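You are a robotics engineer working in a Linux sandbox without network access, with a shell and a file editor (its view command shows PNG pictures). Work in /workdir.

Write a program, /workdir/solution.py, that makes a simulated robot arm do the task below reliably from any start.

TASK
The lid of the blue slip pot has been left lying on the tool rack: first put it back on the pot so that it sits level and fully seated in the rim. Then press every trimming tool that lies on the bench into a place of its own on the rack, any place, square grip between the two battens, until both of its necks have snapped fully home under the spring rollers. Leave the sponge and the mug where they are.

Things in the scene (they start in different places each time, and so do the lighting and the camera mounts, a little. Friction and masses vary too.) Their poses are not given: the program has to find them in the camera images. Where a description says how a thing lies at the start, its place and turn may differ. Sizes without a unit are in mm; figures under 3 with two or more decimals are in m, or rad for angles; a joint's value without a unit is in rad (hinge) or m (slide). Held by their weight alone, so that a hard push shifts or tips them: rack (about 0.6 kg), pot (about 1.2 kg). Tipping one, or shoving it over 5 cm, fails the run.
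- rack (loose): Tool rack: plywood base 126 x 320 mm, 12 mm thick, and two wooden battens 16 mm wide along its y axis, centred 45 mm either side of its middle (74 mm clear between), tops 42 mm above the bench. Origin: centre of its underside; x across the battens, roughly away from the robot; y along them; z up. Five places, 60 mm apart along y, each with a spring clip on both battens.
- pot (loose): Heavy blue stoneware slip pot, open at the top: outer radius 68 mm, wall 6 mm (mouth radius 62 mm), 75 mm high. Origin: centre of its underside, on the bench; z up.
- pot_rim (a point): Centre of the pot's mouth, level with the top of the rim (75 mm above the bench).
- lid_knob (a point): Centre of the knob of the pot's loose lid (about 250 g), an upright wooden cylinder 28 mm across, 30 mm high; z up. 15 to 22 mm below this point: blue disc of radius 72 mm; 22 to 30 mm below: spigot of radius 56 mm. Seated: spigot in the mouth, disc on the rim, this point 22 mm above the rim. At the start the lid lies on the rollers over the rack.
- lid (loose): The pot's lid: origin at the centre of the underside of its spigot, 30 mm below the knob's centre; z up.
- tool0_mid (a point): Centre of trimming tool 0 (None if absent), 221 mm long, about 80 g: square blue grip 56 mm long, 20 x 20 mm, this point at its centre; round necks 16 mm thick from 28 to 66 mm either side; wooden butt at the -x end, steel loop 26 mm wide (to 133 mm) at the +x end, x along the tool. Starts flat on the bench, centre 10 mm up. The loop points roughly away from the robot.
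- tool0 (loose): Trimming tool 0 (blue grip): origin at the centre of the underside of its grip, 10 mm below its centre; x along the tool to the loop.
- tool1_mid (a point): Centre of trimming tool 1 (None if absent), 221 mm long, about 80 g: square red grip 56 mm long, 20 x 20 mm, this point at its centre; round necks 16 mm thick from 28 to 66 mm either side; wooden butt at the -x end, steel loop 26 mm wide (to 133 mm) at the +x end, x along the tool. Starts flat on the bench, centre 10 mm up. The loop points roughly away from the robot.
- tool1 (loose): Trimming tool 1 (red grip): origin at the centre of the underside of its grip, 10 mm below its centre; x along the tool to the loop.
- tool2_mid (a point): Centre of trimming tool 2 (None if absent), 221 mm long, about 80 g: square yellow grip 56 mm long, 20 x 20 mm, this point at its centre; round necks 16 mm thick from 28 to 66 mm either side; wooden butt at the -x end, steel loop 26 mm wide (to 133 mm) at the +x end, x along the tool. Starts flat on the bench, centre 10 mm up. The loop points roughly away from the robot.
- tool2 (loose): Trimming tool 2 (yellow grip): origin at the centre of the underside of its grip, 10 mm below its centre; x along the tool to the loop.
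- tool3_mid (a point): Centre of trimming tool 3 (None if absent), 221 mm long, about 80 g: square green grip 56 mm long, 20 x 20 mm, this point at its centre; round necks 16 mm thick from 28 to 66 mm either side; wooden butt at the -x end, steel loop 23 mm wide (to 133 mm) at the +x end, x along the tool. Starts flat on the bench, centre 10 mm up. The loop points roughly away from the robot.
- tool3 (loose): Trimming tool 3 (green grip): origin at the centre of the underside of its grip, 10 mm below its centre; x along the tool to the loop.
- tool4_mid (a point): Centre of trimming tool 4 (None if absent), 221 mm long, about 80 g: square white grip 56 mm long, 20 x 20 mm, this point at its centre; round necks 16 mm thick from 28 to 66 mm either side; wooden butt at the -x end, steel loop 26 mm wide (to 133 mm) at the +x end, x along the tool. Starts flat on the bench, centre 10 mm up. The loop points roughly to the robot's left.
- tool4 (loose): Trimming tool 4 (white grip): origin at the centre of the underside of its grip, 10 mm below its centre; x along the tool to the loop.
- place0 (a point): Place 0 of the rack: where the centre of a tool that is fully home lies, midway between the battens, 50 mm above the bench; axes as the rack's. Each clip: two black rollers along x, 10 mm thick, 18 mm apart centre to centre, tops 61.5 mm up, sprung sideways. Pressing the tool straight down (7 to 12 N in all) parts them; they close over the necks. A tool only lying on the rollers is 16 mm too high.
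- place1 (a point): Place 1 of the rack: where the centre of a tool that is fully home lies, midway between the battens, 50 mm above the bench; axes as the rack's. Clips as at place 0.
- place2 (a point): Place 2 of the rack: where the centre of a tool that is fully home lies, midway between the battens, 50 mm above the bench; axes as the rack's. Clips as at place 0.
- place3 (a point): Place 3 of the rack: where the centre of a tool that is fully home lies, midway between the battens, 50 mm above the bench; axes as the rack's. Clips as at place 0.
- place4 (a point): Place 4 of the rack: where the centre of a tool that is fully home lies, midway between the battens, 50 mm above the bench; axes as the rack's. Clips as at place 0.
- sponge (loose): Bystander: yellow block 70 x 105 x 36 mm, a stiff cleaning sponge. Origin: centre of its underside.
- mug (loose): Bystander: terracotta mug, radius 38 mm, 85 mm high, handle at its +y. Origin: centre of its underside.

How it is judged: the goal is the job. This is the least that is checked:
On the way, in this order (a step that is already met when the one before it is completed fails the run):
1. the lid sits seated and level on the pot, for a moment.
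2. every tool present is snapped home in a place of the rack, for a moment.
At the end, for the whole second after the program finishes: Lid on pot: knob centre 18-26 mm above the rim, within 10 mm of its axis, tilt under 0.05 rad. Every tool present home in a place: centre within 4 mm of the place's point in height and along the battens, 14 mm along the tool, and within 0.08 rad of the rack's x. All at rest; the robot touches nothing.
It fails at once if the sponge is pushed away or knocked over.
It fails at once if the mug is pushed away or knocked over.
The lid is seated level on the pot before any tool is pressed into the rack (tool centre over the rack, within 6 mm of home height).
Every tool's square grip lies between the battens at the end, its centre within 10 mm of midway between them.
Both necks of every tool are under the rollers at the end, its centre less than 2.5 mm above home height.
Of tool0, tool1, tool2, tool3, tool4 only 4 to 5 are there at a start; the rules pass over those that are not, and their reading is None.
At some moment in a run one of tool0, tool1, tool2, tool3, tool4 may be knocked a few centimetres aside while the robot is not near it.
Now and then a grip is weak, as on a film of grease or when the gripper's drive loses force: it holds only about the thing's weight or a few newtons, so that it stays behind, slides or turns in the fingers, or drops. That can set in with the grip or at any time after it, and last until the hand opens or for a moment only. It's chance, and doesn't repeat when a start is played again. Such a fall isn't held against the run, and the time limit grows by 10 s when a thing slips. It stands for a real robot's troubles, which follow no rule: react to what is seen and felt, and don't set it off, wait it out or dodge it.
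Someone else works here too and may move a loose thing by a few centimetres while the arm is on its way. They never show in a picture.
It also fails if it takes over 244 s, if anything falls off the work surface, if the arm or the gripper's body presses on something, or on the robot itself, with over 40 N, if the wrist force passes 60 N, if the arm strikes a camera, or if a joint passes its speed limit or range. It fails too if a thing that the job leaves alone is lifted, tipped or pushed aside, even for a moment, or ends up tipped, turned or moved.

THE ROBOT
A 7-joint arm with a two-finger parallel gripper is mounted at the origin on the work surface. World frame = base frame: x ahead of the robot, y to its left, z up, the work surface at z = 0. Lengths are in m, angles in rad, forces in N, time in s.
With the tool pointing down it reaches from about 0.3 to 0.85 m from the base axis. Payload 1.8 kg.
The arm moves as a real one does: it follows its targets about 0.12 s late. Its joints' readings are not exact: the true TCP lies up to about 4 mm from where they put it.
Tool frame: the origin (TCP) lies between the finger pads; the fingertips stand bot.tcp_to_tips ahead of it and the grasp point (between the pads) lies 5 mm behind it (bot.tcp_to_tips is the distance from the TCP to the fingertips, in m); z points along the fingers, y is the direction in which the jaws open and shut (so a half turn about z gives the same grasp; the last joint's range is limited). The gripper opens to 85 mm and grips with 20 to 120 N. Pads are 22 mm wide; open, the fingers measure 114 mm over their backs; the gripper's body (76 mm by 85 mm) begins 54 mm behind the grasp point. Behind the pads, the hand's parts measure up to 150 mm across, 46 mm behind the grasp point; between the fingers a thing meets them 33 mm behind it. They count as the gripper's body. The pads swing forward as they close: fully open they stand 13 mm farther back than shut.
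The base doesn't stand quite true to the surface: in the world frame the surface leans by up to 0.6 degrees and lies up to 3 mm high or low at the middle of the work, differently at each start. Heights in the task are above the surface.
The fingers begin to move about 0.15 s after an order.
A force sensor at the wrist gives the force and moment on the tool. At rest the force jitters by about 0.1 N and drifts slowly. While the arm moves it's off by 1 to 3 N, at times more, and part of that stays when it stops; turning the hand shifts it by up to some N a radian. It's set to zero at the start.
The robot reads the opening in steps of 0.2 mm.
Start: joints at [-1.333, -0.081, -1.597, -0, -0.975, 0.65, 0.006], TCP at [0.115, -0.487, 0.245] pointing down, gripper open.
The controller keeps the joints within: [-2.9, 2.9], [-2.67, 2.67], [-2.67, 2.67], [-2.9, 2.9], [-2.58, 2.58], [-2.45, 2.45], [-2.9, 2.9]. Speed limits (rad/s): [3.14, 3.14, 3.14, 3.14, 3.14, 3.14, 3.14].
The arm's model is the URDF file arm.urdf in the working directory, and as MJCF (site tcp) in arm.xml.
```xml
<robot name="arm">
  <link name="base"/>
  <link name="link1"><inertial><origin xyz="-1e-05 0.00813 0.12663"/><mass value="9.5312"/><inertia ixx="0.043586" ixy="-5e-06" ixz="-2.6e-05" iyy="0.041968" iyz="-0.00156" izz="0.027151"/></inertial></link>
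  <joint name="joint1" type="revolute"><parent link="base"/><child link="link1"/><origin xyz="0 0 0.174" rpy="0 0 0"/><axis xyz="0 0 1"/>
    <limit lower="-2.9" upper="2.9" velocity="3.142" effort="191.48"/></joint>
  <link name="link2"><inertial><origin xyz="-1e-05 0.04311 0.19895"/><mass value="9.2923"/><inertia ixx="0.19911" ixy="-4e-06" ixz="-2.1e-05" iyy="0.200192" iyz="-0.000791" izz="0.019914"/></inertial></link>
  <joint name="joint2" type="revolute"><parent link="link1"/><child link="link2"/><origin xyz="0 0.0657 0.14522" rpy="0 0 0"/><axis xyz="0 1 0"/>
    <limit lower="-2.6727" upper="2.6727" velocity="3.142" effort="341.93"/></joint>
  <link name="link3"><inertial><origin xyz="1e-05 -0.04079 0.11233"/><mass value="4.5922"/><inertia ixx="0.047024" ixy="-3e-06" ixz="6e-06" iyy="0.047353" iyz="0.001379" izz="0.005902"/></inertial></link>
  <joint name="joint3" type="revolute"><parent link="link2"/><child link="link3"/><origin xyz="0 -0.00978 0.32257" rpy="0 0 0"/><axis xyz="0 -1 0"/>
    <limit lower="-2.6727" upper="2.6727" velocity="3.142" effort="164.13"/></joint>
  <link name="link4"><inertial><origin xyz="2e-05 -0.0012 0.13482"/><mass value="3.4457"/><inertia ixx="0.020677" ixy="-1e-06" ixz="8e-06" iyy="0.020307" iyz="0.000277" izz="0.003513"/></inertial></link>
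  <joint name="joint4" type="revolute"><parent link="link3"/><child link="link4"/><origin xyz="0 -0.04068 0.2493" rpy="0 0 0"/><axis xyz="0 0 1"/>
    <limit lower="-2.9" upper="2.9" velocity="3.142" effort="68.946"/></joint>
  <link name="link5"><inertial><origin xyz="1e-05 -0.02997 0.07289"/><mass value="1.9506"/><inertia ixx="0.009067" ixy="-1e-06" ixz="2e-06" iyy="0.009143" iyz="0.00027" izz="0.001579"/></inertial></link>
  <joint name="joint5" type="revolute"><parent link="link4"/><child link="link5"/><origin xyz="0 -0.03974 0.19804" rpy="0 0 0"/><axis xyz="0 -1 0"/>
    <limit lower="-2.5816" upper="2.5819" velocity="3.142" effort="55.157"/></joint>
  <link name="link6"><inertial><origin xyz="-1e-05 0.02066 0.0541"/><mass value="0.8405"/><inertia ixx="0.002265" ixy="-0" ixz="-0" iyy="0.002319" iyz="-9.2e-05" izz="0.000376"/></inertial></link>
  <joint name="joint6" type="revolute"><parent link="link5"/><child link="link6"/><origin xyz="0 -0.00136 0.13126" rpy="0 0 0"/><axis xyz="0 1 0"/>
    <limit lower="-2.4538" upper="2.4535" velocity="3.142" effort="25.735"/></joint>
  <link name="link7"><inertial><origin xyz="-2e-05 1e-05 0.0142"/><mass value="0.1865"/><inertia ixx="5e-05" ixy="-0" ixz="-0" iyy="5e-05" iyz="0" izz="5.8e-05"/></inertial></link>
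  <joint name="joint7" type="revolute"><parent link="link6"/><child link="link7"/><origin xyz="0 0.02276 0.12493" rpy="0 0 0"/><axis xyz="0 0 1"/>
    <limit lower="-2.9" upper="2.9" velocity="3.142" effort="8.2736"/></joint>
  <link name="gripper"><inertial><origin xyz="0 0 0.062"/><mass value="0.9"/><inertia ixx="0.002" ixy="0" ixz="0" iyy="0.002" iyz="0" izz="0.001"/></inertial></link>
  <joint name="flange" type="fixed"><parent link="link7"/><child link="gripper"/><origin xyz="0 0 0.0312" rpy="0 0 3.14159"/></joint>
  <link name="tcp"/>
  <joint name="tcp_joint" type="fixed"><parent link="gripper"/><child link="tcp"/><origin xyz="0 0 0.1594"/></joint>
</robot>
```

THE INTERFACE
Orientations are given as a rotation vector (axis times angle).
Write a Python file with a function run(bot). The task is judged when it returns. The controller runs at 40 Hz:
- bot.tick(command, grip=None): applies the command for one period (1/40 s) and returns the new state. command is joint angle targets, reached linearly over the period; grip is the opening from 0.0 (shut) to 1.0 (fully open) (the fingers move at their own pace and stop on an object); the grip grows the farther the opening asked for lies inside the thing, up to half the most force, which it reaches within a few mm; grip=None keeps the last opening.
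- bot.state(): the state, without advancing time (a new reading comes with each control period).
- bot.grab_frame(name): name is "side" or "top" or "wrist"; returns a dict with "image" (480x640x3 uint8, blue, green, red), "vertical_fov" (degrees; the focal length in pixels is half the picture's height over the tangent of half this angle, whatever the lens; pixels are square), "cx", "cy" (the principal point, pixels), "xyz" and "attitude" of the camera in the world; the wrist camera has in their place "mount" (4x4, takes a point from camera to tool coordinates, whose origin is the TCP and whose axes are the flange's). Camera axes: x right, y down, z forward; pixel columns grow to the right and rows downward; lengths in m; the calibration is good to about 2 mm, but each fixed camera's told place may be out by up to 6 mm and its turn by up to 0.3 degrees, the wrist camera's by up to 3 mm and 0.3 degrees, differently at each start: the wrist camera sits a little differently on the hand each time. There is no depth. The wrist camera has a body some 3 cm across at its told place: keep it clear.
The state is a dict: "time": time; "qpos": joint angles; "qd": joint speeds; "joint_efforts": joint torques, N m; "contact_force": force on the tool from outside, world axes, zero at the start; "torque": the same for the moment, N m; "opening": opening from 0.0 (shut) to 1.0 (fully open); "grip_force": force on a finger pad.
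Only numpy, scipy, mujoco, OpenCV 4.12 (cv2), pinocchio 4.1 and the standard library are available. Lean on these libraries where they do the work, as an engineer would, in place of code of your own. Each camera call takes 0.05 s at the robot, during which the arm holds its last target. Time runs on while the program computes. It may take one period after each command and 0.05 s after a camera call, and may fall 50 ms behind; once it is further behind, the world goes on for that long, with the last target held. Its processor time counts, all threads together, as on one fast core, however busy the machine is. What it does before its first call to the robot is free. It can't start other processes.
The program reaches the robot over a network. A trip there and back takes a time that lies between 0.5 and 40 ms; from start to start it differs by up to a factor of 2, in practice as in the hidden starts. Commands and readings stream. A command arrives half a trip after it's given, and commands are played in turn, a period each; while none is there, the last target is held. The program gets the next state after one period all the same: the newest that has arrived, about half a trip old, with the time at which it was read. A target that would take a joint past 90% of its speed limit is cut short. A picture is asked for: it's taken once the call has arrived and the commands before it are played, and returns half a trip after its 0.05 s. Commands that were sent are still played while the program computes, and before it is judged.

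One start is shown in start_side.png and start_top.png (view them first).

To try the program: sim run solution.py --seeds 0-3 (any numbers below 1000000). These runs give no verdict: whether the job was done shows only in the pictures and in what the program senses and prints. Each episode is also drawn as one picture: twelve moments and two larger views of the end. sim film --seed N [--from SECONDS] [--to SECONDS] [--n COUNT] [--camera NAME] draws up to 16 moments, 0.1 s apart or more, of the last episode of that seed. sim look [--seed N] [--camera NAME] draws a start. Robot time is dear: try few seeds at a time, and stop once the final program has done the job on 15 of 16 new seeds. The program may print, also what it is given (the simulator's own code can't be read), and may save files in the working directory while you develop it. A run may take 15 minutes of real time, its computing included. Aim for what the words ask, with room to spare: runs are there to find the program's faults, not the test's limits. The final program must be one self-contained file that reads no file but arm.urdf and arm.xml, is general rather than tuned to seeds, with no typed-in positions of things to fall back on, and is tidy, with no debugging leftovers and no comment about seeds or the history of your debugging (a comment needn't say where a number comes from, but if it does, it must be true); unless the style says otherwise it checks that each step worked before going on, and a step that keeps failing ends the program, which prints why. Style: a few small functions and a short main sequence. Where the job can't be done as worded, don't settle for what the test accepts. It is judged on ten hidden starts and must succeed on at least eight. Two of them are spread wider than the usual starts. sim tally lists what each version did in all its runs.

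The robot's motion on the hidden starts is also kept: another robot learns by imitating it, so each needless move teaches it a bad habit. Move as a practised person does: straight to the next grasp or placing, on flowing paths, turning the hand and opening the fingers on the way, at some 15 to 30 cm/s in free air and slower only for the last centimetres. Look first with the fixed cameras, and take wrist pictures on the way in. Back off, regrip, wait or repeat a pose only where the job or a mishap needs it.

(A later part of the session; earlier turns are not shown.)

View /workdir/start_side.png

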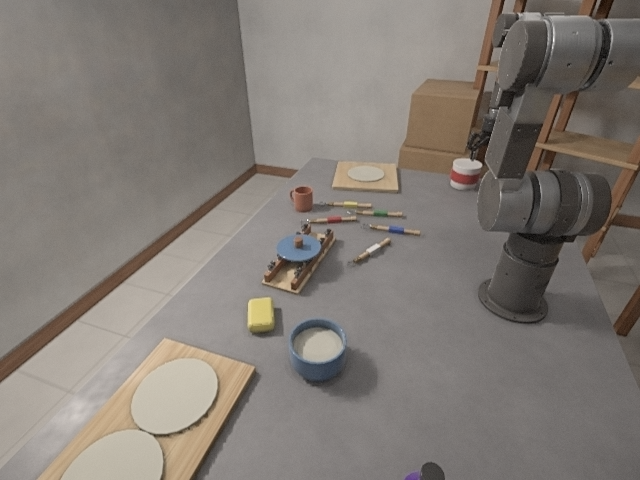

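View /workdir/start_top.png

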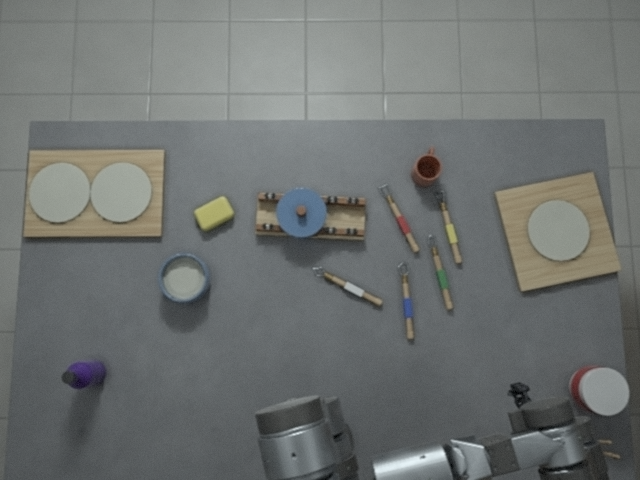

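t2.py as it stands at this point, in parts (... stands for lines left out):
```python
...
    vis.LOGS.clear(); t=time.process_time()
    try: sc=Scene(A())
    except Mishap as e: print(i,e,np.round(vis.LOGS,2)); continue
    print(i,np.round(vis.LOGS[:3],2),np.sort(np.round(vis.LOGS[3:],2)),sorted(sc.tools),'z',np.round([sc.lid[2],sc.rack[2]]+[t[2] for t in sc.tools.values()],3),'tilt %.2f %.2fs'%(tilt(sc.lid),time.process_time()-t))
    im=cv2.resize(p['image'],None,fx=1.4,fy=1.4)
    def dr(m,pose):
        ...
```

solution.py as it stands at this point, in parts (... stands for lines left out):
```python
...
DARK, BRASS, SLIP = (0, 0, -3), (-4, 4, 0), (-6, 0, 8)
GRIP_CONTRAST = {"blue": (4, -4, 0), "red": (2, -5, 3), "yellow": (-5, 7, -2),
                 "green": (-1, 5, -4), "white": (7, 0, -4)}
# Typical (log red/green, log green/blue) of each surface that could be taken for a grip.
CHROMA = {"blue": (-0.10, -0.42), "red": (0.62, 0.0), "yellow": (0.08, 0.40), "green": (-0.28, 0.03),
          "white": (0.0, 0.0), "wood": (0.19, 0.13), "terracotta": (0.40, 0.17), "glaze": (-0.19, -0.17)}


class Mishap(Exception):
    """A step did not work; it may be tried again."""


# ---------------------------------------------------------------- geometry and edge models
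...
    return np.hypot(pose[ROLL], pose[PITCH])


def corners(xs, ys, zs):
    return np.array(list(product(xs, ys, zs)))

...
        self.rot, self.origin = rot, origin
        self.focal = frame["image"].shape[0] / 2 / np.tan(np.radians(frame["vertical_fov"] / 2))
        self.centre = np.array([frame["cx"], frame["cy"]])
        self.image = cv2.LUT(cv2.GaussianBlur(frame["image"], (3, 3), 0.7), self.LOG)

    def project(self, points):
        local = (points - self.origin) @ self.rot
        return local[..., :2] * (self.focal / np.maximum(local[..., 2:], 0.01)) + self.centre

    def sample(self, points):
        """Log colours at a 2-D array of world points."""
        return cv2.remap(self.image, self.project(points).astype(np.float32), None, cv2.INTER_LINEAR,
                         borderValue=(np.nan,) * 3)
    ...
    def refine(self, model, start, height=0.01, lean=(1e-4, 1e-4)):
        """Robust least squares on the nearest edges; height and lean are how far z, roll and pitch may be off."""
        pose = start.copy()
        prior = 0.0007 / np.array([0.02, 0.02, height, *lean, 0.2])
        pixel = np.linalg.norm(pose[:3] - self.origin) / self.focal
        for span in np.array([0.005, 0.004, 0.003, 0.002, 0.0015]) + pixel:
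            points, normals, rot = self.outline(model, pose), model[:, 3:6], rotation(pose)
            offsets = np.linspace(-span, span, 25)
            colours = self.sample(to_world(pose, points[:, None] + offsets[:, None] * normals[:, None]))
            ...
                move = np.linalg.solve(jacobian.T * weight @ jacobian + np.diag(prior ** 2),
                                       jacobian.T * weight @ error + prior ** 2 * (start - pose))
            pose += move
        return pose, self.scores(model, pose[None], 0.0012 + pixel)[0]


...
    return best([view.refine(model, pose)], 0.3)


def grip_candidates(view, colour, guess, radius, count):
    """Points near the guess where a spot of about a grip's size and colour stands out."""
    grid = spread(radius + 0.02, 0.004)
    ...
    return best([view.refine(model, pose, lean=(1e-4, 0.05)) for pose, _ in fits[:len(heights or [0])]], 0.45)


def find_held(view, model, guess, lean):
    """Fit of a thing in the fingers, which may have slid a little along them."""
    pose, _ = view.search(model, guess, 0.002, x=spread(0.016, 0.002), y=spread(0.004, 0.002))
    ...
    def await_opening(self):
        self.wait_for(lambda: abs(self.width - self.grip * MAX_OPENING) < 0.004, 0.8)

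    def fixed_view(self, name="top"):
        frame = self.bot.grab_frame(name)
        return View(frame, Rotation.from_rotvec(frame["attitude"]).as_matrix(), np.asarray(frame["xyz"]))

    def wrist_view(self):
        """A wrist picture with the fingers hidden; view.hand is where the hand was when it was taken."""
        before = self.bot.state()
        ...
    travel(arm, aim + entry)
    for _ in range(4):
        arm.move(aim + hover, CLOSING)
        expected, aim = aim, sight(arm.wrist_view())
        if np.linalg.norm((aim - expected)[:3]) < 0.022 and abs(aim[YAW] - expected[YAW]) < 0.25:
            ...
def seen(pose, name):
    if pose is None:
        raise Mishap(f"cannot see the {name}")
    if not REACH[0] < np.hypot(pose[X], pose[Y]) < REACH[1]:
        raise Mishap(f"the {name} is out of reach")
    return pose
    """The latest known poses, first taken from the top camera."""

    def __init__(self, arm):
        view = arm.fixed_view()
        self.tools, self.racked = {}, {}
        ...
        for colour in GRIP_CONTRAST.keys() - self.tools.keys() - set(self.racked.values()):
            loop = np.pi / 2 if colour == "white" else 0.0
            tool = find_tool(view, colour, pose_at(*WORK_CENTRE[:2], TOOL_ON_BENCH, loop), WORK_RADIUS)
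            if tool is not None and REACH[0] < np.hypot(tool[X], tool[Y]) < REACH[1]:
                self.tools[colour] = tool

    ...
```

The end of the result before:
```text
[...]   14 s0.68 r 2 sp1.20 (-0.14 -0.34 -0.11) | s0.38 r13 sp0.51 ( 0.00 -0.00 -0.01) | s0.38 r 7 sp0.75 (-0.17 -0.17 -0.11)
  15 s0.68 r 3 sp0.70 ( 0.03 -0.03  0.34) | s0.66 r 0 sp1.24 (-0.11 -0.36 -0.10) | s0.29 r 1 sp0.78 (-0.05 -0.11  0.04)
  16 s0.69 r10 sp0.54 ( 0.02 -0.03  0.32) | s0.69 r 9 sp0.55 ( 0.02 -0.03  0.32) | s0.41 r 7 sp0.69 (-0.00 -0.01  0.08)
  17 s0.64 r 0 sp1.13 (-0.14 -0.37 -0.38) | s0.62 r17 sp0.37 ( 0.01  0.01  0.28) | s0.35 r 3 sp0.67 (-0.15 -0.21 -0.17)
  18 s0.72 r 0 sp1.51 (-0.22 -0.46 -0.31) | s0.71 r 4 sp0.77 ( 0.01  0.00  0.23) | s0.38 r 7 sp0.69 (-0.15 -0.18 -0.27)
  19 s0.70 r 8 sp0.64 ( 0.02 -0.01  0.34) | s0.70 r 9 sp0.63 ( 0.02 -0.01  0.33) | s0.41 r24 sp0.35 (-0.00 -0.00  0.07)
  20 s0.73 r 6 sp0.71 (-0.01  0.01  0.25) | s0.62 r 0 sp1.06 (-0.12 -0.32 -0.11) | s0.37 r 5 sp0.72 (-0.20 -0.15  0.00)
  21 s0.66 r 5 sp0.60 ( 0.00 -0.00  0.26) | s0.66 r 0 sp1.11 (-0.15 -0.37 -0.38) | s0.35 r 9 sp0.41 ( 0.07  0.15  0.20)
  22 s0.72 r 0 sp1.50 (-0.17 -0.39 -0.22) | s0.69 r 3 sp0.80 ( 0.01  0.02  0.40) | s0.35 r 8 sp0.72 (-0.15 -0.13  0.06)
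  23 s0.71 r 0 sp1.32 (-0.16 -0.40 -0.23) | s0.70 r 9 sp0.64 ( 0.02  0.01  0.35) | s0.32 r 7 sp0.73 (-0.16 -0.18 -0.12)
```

```bash
cd /workdir; python - <<'E'
s=open('solution.py').read()
def rep(a,b):
    global s
    assert a in s,a
    s=s.replace(a,b)
def between(a,b,new):
    global s
    i=s.index(a); j=s.index(b,i); s=s[:i]+new+s[j:]
between('# Typical (log','\n\nclass Mishap','''# Typical (log red/green, log green/blue) of the grips and of wood.
CHROMA = {"blue": (-0.15, -0.42), "red": (0.58, 0.0), "yellow": (0.08, 0.35), "green": (-0.31, 0.25),
          "white": (0.0, 0.0), "wood": (0.15, 0.13)}
''')
rep('''0.7), self.LOG)
''','''0.7), self.LOG)
        tints = np.diff(self.image[::12, ::12].reshape(-1, 3))
        self.tint = np.median(tints[np.argsort(np.abs(tints).sum(1))[:len(tints) // 3]], 0)

    def colour_error(self, log_colour, name):
        """How far a colour is from a typical one, allowing for the tint of the light."""
        return np.linalg.norm((np.diff(log_colour) - self.tint)[::-1] - CHROMA[name])
''')
rep('''        prior = 0.0007 / np.array([0.02, 0.02, height, *lean, 0.2])
        pixel = np.linalg.norm(pose[:3] - self.origin) / self.focal
''','''        pixel = np.linalg.norm(pose[:3] - self.origin) / self.focal
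        prior = 2 * pixel / np.array([0.02, 0.02, height, *lean, 0.2])
''')
rep("0.0012 + pixel)[0]","0.001 + 1.6 * pixel)[0]")
between("def grip_candidates","def find_held",'''def grip_candidates(view, colour, guess, radius):
    """Points near the guess where a spot of about a grip's size and colour stands out, best first."""
    grid = spread(radius + 0.02, 0.004)
    plane = np.stack(np.meshgrid(guess[X] + grid, guess[Y] + grid, guess[Z] + 0.01), -1)[:, :, 0]
    colours = view.sample(plane)
    visible = np.isfinite(colours[..., 0])
    colours[~visible] = colours[visible].mean(0) if visible.any() else 0
    fine, coarse = (cv2.GaussianBlur(colours, (0, 0), sigma) for sigma in (1.8, 5))
    spot = (fine - coarse) @ np.float32(GRIP_CONTRAST[colour])
    peaks = map(tuple, np.argwhere((spot == cv2.dilate(spot, np.ones((7, 7)))) & (spot > 0.2) & visible))
    points = [plane[p] - 0.01 * UP for p in sorted(peaks, key=lambda p: -spot[p])
              if view.colour_error(colours[p], colour) < 0.22]
    return [point for point in points if in_reach(point)]


def grip_colour(view, tool):
    colours = view.sample(to_world(tool, corners(spread(0.016, 0.004), spread(0.003, 0.003), [0.01]))[None])[0]
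    mean = np.nansum(colours, 0) / max(1, np.isfinite(colours[:, 0]).sum())
    return min(CHROMA, key=lambda name: view.colour_error(mean, name))


def find_tool(view, colour, guess, radius, heights=None):
    """The tool's pose, with its loop at the end that is nearer to the guessed direction."""
    model, fits = tool_model(colour), []
    for point in grip_candidates(view, colour, guess, radius)[:30]:
        spot = pose_at(*point, guess[YAW])
        for start in [spot] if heights is None else [at_height(view, spot, z) for z in heights]:
            pose, _ = view.search(model, start, 0.005, y=spread(0.004, 0.004), yaw=spread(np.pi / 2, 0.07))
            pose, score = view.search(model, pose, 0.005, x=spread(0.021, 0.003), y=spread(0.002, 0.002),
                                      yaw=spread(0.03, 0.03))
            if score > 0.35 and grip_colour(view, pose) == colour:
                fits.append(view.refine(model, pose, lean=(1e-4, 0.05)))
        if best(fits, 0.6) is not None:
            break
    return best(fits, 0.5)


''')
rep(", count=2","")
rep("def corners(","def in_reach(point):\n    return REACH[0] < np.hypot(point[X], point[Y]) < REACH[1] and point[X] > 0.15\n\n\ndef corners(")
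rep("not REACH[0] < np.hypot(pose[X], pose[Y]) < REACH[1]","not in_reach(pose)")
rep(" and REACH[0] < np.hypot(tool[X], tool[Y]) < REACH[1]","")
open('solution.py','w').write(s)
E
sed -i 's/np.sort(np.round(vis.LOGS\[3:\],2))/sorted(set(np.round(vis.LOGS[3:],2).tolist()))/' t2.py
export OMP_NUM_THREADS=1; python t2.py; python t1.py | grep -v '^[a-z]'
cat > dev_tail.py <<'E'

# ---- development logging
import pickle as _pk, time as _tm, os as _os
np.set_printoptions(precision=4,suppress=True,linewidth=170)
_L=[];_P=[];_B=[None];_S=[0]
_best=best
def best(f,l):
    _S[0]=max([x[1] for x in f],default=0); return _best(f,l)
def _t(): return _L[-1][2]['time'] if _L else 0
def _wrap(n):
    f=globals()[n]
    def g(*a,**k):
        r=f(*a,**k)
        if n.startswith('find'):
            print('%6.2f %s %s %s s=%.2f'%(_t(),n,getattr(a[0],'nm',''),None if r is None else np.r_[(r[:3]*1e3).round(1),r[3:].round(3)].tolist(),_S[0]), a[1] if isinstance(a[1],str) else '', ('held %s'%np.r_[(offset_in(a[0].hand,r)[:3]*1e3).round(1),offset_in(a[0].hand,r)[3:].round(3)].tolist()) if n=='find_held' and r is not None else '')
        else: print('%6.2f %s -> %s'%(_t(),n,r))
        return r
    globals()[n]=g
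for _n in 'find_lid find_pot find_rack find_tool find_held inspect_tool push_tool'.split(): _wrap(_n)
def _m(n,after):
    f=getattr(Arm,n)
    def g(s,*a,**k):
        r=f(s,*a,**k); after(s,r,*a); return r
    setattr(Arm,n,g)
_m('lower',lambda s,r,g,*a:print('%6.2f   lower stop=%s z=%.1f goal=%.1f xyerr=%s'%(_t(),r,s.hand[2]*1e3,g[2]*1e3,((s.hand-g)[:2]*1e3).round(1))))
_m('grasp',lambda s,r,*a:print('%6.2f   grasp w=%.1f F=%.0f fz=%.1f'%(_t(),s.width*1e3,s.state['grip_force'],s.state['contact_force'][2])))
_m('wrist_view',lambda s,r:setattr(r,'nm','w%d'%(len(_P)-1)))
_m('fixed_view',lambda s,r,*a:setattr(r,'nm','F%d'%(len(_P)-1)))
class _Bot:
    def __init__(s,b): s.b=b; s.tcp_to_tips=b.tcp_to_tips
    def state(s): return s.b.state()
    def tick(s,q,g=None):
        st=s.b.tick(q,g); _L.append((g,q.copy(),st)); return st
    def grab_frame(s,n):
        a=s.b.state(); f=s.b.grab_frame(n); _P.append(dict(f,tag='%.1f'%a['time'],name=n,a=a,b=s.b.state(),i=len(_L))); return f
_run=run
def run(bot):
    try: _run(_Bot(bot))
    finally:
        n='d/r%d.pkl'%(_tm.time()*10%1e6); _pk.dump((_L,_P),open(n,'wb')); print('saved',n)
E
cat solution.py dev_tail.py > dev.py; sim run dev.py --seeds 0-1
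```

```text
0 [0.85 0.63 0.46] [0.0, 0.6, 0.61, 0.65, 0.71] ['blue', 'green', 'white', 'yellow'] z [0.062 0.    0.01  0.01  0.01  0.01 ] tilt 0.00 0.35s
1 [0.84 0.67 0.44] [0.0, 0.63, 0.64, 0.66, 0.67] ['blue', 'green', 'red', 'white'] z [ 0.061 -0.     0.01   0.01   0.01   0.01 ] tilt 0.00 0.37s
2 [0.86 0.66 0.42] [0.0, 0.37, 0.59, 0.63, 0.64] ['blue', 'green', 'red', 'yellow'] z [ 0.061 -0.     0.01   0.01   0.01   0.01 ] tilt 0.00 0.47s
3 [0.84 0.64 0.49] [0.6, 0.65, 0.67, 0.68, 0.69] ['blue', 'green', 'red', 'white', 'yellow'] z [ 0.061 -0.     0.01   0.01   0.01   0.01   0.01 ] tilt 0.00 0.36s
4 [0.84 0.64 0.51] [0.0, 0.63, 0.64, 0.68, 0.7] ['blue', 'green', 'red', 'yellow'] z [ 0.061 -0.     0.01   0.01   0.01   0.01 ] tilt 0.00 0.47s
5 [0.86 0.64 0.42] [0.0, 0.6, 0.62, 0.65, 0.66] ['blue', 'green', 'red', 'yellow'] z [0.062 0.    0.01  0.01  0.01  0.01 ] tilt 0.00 0.40s
6 [0.84 0.64 0.46] [0.57, 0.6, 0.62, 0.65] ['blue', 'green', 'red', 'white', 'yellow'] z [0.061 0.    0.01  0.01  0.01  0.01  0.01 ] tilt 0.00 0.33s
7 [0.85 0.66 0.51] [0.0, 0.39, 0.67, 0.68, 0.7] ['blue', 'green', 'red', 'yellow'] z [ 0.062 -0.     0.01   0.01   0.01   0.01 ] tilt 0.00 0.42s
8 [0.81 0.61 0.53] [0.0, 0.64, 0.65, 0.67, 0.68, 0.69] ['blue', 'green', 'red', 'white', 'yellow'] z [0.062 0.    0.01  0.01  0.01  0.01  0.01 ] tilt 0.00 0.36s
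9 [0.86 0.68 0.4 ] [0.0, 0.4, 0.56, 0.6, 0.62, 0.63] ['blue', 'green', 'red', 'yellow'] z [ 0.061 -0.     0.01   0.01   0.01   0.01 ] tilt 0.00 0.44s
10 [0.83 0.61 0.47] [0.0, 0.63, 0.65, 0.67] ['blue', 'green', 'red', 'white'] z [ 0.061 -0.     0.01   0.01   0.01   0.01 ] tilt 0.00 0.39s
11 [0.85 0.64 0.5 ] [0.0, 0.63, 0.66, 0.7] ['blue', 'red', 'white', 'yellow'] z [ 0.061 -0.     0.01   0.01   0.01   0.01 ] tilt 0.00 0.31s
12 [0.86 0.65 0.45] [0.0, 0.61, 0.62, 0.64, 0.69] ['blue', 'green', 'red', 'white', 'yellow'] z [ 0.061 -0.     0.01   0.01   0.01   0.01   0.01 ] tilt 0.00 0.36s
13 [0.85 0.6  0.37] [0.0, 0.62, 0.63, 0.64, 0.67] ['blue', 'green', 'red', 'white'] z [ 0.061 -0.     0.01   0.01   0.01   0.01 ] tilt 0.00 0.37s
14 [0.85 0.66 0.46] [0.0, 0.59, 0.61, 0.65, 0.66] ['blue', 'green', 'red', 'yellow'] z [ 0.062 -0.     0.01   0.01   0.01   0.01 ] tilt 0.00 0.44s
15 [0.77 0.63 0.42] [0.0, 0.55, 0.57, 0.58, 0.67] ['blue', 'red', 'white', 'yellow'] z [ 0.062 -0.     0.01   0.01   0.01   0.01 ] tilt 0.00 0.31s
16 [0.85 0.67 0.49] [0.0, 0.41, 0.62, 0.66, 0.68] ['green', 'red', 'white', 'yellow'] z [ 0.061 -0.     0.01   0.01   0.01   0.01 ] tilt 0.00 0.35s
17 [0.85 0.62 0.36] [0.0, 0.58, 0.62, 0.63] ['blue', 'green', 'white', 'yellow'] z [0.062 0.    0.01  0.01  0.01  0.01 ] tilt 0.00 0.40s
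18 [0.85 0.68 0.48] [0.0, 0.6, 0.63, 0.66, 0.67, 0.7] ['blue', 'green', 'red', 'white', 'yellow'] z [ 0.061 -0.     0.01   0.01   0.01   0.01   0.01 ] tilt 0.00 0.37s
19 [0.84 0.62 0.42] [0.0, 0.36, 0.57, 0.58, 0.65, 0.69] ['green', 'red', 'white', 'yellow'] z [ 0.061 -0.     0.01   0.01   0.01   0.01 ] tilt 0.00 0.35s
20 [0.85 0.65 0.48] [0.0, 0.57, 0.58, 0.61, 0.72] ['blue', 'green', 'red', 'white', 'yellow'] z [ 0.062 -0.     0.01   0.01   0.01   0.01   0.01 ] tilt 0.00 0.38s
21 [0.84 0.61 0.5 ] [0.6, 0.64, 0.65] ['blue', 'green', 'red', 'white', 'yellow'] z [ 0.062 -0.     0.01   0.01   0.01   0.01   0.01 ] tilt 0.00 0.29s
22 [0.83 0.66 0.53] [0.0, 0.61, 0.63, 0.64, 0.66, 0.67] ['blue', 'green', 'red', 'white', 'yellow'] z [0.062 0.    0.01  0.01  0.01  0.01  0.01 ] tilt 0.00 0.35s
23 [0.85 0.63 0.49] [0.0, 0.61, 0.63, 0.66, 0.68] ['blue', 'green', 'white', 'yellow'] z [ 0.061 -0.     0.01   0.01   0.01   0.01 ] tilt 0.00 0.32s
   yellow [ 0.4512 -0.5271  0.0135 -0.     -0.0014  0.2898] 0.83 13ms
   blue [ 0.551  -0.3107  0.0101 -0.     -0.0053 -0.5653] 0.85 12ms
   pot [0.5596 0.2707 0.0005 0.     0.     0.    ] 0.84 16ms
   lid [ 0.5555 -0.0195  0.0653  0.0016  0.0027 -0.    ] 0.89 15ms
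   rack [ 0.5497 -0.0531  0.0035  0.     -0.     -0.1623] 0.58 27ms
   lid [ 0.556  -0.0207  0.0649 -0.0083  0.0071  0.    ] 0.88 15ms
   rack None 0.21 28ms
   lid [ 0.5606  0.1785  0.1263 -0.0219  0.0295  0.    ] 0.81 7ms
   pot [0.5583 0.265  0.0002 0.     0.     0.    ] 0.53 15ms
   lid [ 0.5607  0.2353  0.1057 -0.0169  0.0252  0.    ] 0.81 7ms
   pot [0.5615 0.2708 0.0001 0.     0.     0.    ] 0.69 16ms
   lid [ 0.5624  0.2712  0.0707 -0.0097  0.0071  0.    ] 0.86 7ms
   white [ 0.429  -0.0038  0.0123 -0.     -0.0032  1.5551] 0.85 12ms
   white [ 0.4293 -0.0036  0.0135 -0.     -0.0067  1.5541] 0.85 13ms
   white [ 0.5638  0.0642  0.051  -0.      0.0261 -0.1569] 0.76 6ms
   rack [ 0.5497 -0.0543  0.0035  0.      0.     -0.1646] 0.39 29ms
   white [ 0.5638  0.0636  0.1428 -0.      0.0161 -0.1603] 0.76 6ms
   rack [ 0.5501 -0.0536  0.0035  0.      0.     -0.1665] 0.58 27ms
   white [ 0.5647  0.0642  0.0928 -0.      0.0184 -0.159 ] 0.77 6ms
   rack [ 0.55   -0.0539  0.0047  0.      0.     -0.1661] 0.51 28ms
   white [ 0.565   0.0645  0.052  -0.      0.0133 -0.1591] 0.83 6ms
   rack [ 0.5498 -0.0546  0.0051  0.      0.     -0.1581] 0.60 29ms
   white [ 0.5653  0.0649  0.0519 -0.     -0.003  -0.158 ] 0.83 7ms
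   rack [ 0.5498 -0.0541  0.0028  0.      0.     -0.1583] 0.60 32ms
seed 0: ran (62.73 s, 0.23 s of it while the program computed)
  peaks (forces smoothed over 0.04 s; joint_speed as a share of its limit): {'wrist_N': 12.65, 'joint_speed': 0.42}; upsets: ['tool0 knocked at 43.0 s']
  printed:
      0.00 find_lid F0 [558.3, -18.9, 61.6, -0.003, -0.002, 0.0] s=0.85  
      0.00 find_pot F0 [566.0, 268.9, 0.0, 0.0, -0.0, -0.0] s=0.63  
      0.00 find_rack F0 [549.8, -52.5, 0.1, -0.0, 0.0, -0.183] s=0.46  
      0.00 find_tool F0 None s=0.00 red 
      0.00 find_tool F0 [451.1, -524.1, 10.2, 0.0, -0.0, 0.276] s=0.60 yellow 
      0.00 find_tool F0 [391.2, -372.4, 10.1, 0.0, -0.0, -0.171] s=0.61 green 
      0.00 find_tool F0 [429.6, 0.5, 10.0, 0.0, 0.0, 1.543] s=0.71 white 
      0.00 find_tool F0 [552.2, -309.2, 10.0, 0.0, 0.0, -0.583] s=0.65 blue 
      3.28 find_lid w1 [555.5, -20.7, 65.1, -0.008, 0.007, 0.0] s=0.88  
      4.44   lower stop=False z=101.3 goal=101.0 xyerr=[-0.1  0.3]
      4.87   grasp w=25.9 F=59 fz=-2.1
      6.37 find_held w2 [564.8, 215.3, 113.8, -0.0, -0.0, -0.0] s=0.80  held [-0.1, -0.8, -37.8, -0.0, 0.0, -0.758]
      6.37 find_pot w2 [561.2, 270.1, 0.0, -0.0, 0.0, 0.0] s=0.53  
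      7.66   lower stop=True z=108.6 goal=89.9 xyerr=[ 0.6 -0.1]
      7.68 find_tool F3 [429.7, 0.9, 10.1, 0.0, 0.0, 1.543] s=0.70 white 
      8.62 find_lid w4 [561.9, 270.2, 70.1, -0.006, 0.011, 0.0] s=0.86  
     10.38 find_tool w5 [428.5, -3.6, 12.0, -0.0, -0.005, 1.554] s=0.85 white 
     11.57   lower stop=False z=22.3 goal=22.0 xyerr=[-0.1 -0.2]
     11.90   grasp w=18.4 F=63 fz=0.3
     14.12 find_held w6 [555.0, 3.0, 129.2, -0.001, 0.027, -0.168] s=0.77  held [-1.7, -0.7, -11.2, -0.0, 0.021, -0.0]
     14.12 find_rack w6 None s=0.15  
     18.19   lower stop=False z=25.2 goal=25.0 xyerr=[-0.2  0. ]
    racking the white tool: cannot see the rack
     19.77 find_tool w7 [429.2, -3.8, 11.9, -0.0, -0.0, 1.558] s=0.85 white 
     19.77 find_rack F8 [550.3, -52.6, 0.1, -0.0, 0.0, -0.189] s=0.40  
     20.84 find_tool w9 [429.4, -3.6, 12.3, -0.0, -0.008, 1.554] s=0.85 white 
     22.06   lower stop=False z=22.6 goal=22.3 xyerr=[-0.1 -0. ]
     22.38   grasp w=18.4 F=63 fz=0.3
     24.61 find_held w10 [554.7, 3.7, 130.0, -0.001, 0.022, -0.166] s=0.77  held [-1.6, -0.7, -11.4, -0.0, 0.016, 0.0]
     24.61 find_rack w10 None s=0.18  
     28.67   lower stop=False z=25.5 goal=25.3 xyerr=[-0.2 -0.2]
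    racking the white tool: cannot see the rack
     30.24 find_tool w11 [430.0, -3.8, 12.0, -0.0, -0.0, 1.56] s=0.85 white 
     30.24 find_rack F12 [550.3, -52.5, 0.1, -0.0, 0.0, -0.187] s=0.39  
     31.32 find_tool w13 [430.3, -3.7, 13.5, -0.0, -0.007, 1.558] s=0.85 white 
     32.51   lower stop=False z=23.8 goal=23.5 xyerr=[-0.1 -0.3]
     32.83   grasp w=18.2 F=63 fz=0.8
     35.06 find_held w14 [554.9, 4.2, 127.2, -0.001, 0.019, -0.167] s=0.77  held [-1.4, -0.7, -12.4, -0.0, 0.012, 0.0]
     35.06 find_rack w14 None s=0.15  
     39.15   lower stop=False z=26.7 goal=26.5 xyerr=[-0.2  0. ]
    racking the white tool: cannot see the rack
     40.73 find_tool w15 [431.0, -3.7, 11.9, -0.0, 0.0, 1.565] s=0.85 white 
     40.73 find_rack F16 [550.1, -52.5, 0.1, -0.0, 0.0, -0.188] s=0.40  
     41.80 find_tool w17 [431.3, -3.5, 12.3, -0.0, -0.006, 1.563] s=0.85 white 
     43.02   lower stop=False z=22.6 goal=22.3 xyerr=[-0.1 -0.1]
     43.34   grasp w=18.4 F=63 fz=0.5
     45.59 find_held w18 [555.4, 5.2, 129.2, -0.001, 0.025, -0.164] s=0.75  held [-1.6, -0.7, -11.4, -0.0, 0.019, 0.001]
     45.59 find_rack w18 None s=0.17  
     49.68   lower stop=False z=25.5 goal=25.3 xyerr=[-0.2 -0.1]
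    racking the white tool: cannot see the rack
     51.26 find_tool w19 [432.1, -3.6, 11.9, -0.0, 0.001, 1.568] s=0.85 white 
     51.26 find_rack F20 [550.2, -52.5, 0.1, -0.0, 0.0, -0.188] s=0.39  
     52.33 find_tool w21 [432.2, -3.5, 12.5, -0.0, -0.008, 1.566] s=0.85 white 
     53.55   lower stop=False z=22.7 goal=22.5 xyerr=[-0.1 -0.4]
     53.88   grasp w=18.2 F=63 fz=0.5
     56.12 find_held w22 [555.7, 4.9, 129.2, -0.001, 0.021, -0.165] s=0.75  held [-1.3, -0.7, -11.5, -0.0, 0.015, 0.001]
     56.12 find_rack w22 None s=0.17  
     60.22   lower stop=False z=25.6 goal=25.5 xyerr=[-0.2  0. ]
    racking the white tool: cannot see the rack
    Giving up: racking the white tool failed 5 times
    saved d/r174567.pkl
seed 1: ran (41.78 s, 0.31 s of it while the program computed)
  peaks (forces smoothed over 0.04 s; joint_speed as a share of its limit): {'wrist_N': 24.57, 'joint_speed': 0.35}; upsets: ['tool3 knocked at 35.9 s']
  printed:
      0.00 find_lid F0 [559.6, -25.0, 61.5, -0.001, -0.003, -0.0] s=0.85  
      0.00 find_pot F0 [463.6, 450.0, 0.0, 0.0, 0.0, 0.0] s=0.68  
      0.00 find_rack F0 [560.9, -48.8, 0.1, -0.0, 0.0, 0.151] s=0.45  
      0.00 find_tool F0 [455.6, -307.2, 10.0, 0.0, 0.0, -0.278] s=0.63 red 
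      0.00 find_tool F0 [412.1, 99.8, 10.0, 0.0, 0.0, 1.403] s=0.67 white 
      0.00 find_tool F0 [607.9, -292.9, 10.1, 0.0, 0.0, -0.139] s=0.63 green 
      0.00 find_tool F0 None s=0.00 yellow 
      0.00 find_tool F0 [406.0, -501.4, 10.1, 0.0, 0.0, -0.242] s=0.65 blue 
      3.34 find_lid w1 [564.7, -36.2, 59.7, -0.022, 0.006, 0.0] s=0.86  
      4.61   lower stop=False z=95.9 goal=95.7 xyerr=[-0.1  0.1]
      5.01   grasp w=26.2 F=57 fz=6.4
      7.31 find_held w2 [470.8, 399.7, 115.8, -0.001, 0.001, 0.0] s=0.72  held [-0.8, 2.5, -35.2, -0.001, 0.0, -0.985]
      7.31 find_pot w2 [465.8, 444.1, 0.2, 0.0, 0.0, -0.0] s=0.60  
      8.70   lower stop=True z=102.3 goal=87.4 xyerr=[0.6 0.3]
      8.72 find_tool F3 [412.1, 99.9, 10.0, 0.0, 0.0, 1.408] s=0.67 white 
      9.67 find_lid w4 [466.6, 444.6, 68.9, -0.007, 0.016, 0.0] s=0.82  
     11.61 find_tool w5 [416.9, 86.6, 9.0, -0.0, -0.015, 1.436] s=0.81 white 
     12.89   lower stop=False z=19.3 goal=19.0 xyerr=[-0.1  0. ]
     13.19   grasp w=18.8 F=41 fz=18.4
     15.09 find_held w6 [545.8, 12.9, 128.9, 0.001, 0.015, 0.173] s=0.69  held [-0.8, 2.0, -9.0, 0.0, 0.008, 0.003]
     15.09 find_rack w6 [570.9, -58.0, 0.1, -0.0, 0.0, 0.171] s=0.52  
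     16.58   lower stop=True z=56.0 goal=47.1 xyerr=[-0.1 -0. ]
     16.61 find_tool F7 [608.4, -293.2, 10.1, 0.0, 0.0, -0.136] s=0.63 green 
     16.88 find_held w8 [560.0, 0.9, 48.9, -0.0, 0.012, 0.171] s=0.71  held [-0.4, 1.7, -5.0, -0.001, 0.009, 0.003]
     16.88 inspect_tool -> (0.06, np.float64(-0.0018281542823698938))
     18.98 find_tool w9 [617.2, -304.2, 7.0, -0.0, -0.01, -0.139] s=0.81 green 
     20.27   lower stop=False z=18.5 goal=17.0 xyerr=[ 1.3 -0.5]
     20.60   grasp w=18.4 F=63 fz=0.3
     22.45 find_held w10 [568.1, -61.3, 134.1, -0.001, 0.018, 0.177] s=0.66  held [-3.7, 2.4, -11.8, -0.0, 0.023, 0.005]
     22.45 find_rack w10 [569.6, -58.4, 0.9, 0.0, 0.0, 0.171] s=0.51  
     23.86   lower stop=True z=58.9 goal=50.7 xyerr=[-0.4 -0. ]
     23.88 find_tool F11 [454.9, -305.4, 10.1, 0.0, 0.0, -0.306] s=0.65 red 
     24.15 find_held w12 [570.0, -58.6, 47.9, 0.0, 0.019, 0.174] s=0.74  held [-2.0, 1.7, -7.5, -0.001, 0.016, 0.008]
     24.15 inspect_tool -> (0.0, np.float64(-0.0035464687936467513))
     26.14 find_tool w13 [463.1, -318.1, 9.8, -0.0, -0.006, -0.288] s=0.81 red 
     27.40   lower stop=False z=21.9 goal=19.8 xyerr=[ 1.8 -1.6]
     27.73   grasp w=18.4 F=63 fz=0.6
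     29.52 find_held w14 [575.0, -117.4, 130.3, 0.001, 0.026, 0.161] s=0.67  held [-2.9, 2.4, -12.5, -0.0, 0.026, 0.003]
     29.52 find_rack w14 [570.4, -58.9, 0.1, 0.0, 0.0, 0.169] s=0.48  
     30.94   lower stop=True z=59.5 goal=50.5 xyerr=[-0.2  0.6]
     30.97 find_tool F15 [405.9, -502.1, 10.1, 0.0, 0.0, -0.242] s=0.65 blue 
     31.23 find_held w16 [581.2, -118.1, 47.8, 0.0, 0.027, 0.173] s=0.74  held [-0.8, 1.0, -8.1, -0.002, 0.024, 0.007]
     31.23 inspect_tool -> (-0.06, np.float64(-0.0038394087409582486))
     33.79 find_tool w17 [412.4, -514.8, 9.0, -0.0, -0.006, -0.251] s=0.80 blue 
     35.08   lower stop=False z=20.7 goal=19.0 xyerr=[ 1.  -1.3]
     35.41   grasp w=18.4 F=63 fz=0.6
     37.78 find_held w18 [585.0, -176.9, 133.4, -0.0, 0.028, 0.162] s=0.62  held [-3.1, 2.4, -11.7, -0.0, 0.03, 0.001]
     37.78 find_rack w18 [569.0, -59.4, 1.2, 0.0, 0.0, 0.168] s=0.45  
     39.22   lower stop=True z=59.0 goal=50.8 xyerr=[-0.2  0.4]
     39.51 find_held w20 [589.9, -177.7, 48.6, 0.0, 0.017, 0.17] s=0.75  held [-1.1, 1.4, -6.9, -0.001, 0.014, 0.003]
     39.51 inspect_tool -> (-0.12, np.float64(-0.0031667789034508036))
    The lid is seated and 4 tools are home.
    saved d/r174385.pkl
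seed 0 drawn, picture: /workdir/pics/film_6_0.png
seed 1 drawn, picture: /workdir/pics/film_6_1.png
2 run
```

View /workdir/pics/film_6_1.png

```bash
cd /workdir; python - <<'E'
import pickle,cv2,numpy as np
a=pickle.load(open('d/r174567.pkl','rb'))[1]; b=pickle.load(open('d/r174385.pkl','rb'))[1]
im=[a[6],b[14],b[16],b[18],b[19],b[20]]; im=[i['image'] for i in im]
cv2.imwrite('m.png',np.vstack([np.hstack(im[:3]),np.hstack(im[3:])]))
E
```

View /workdir/m.png

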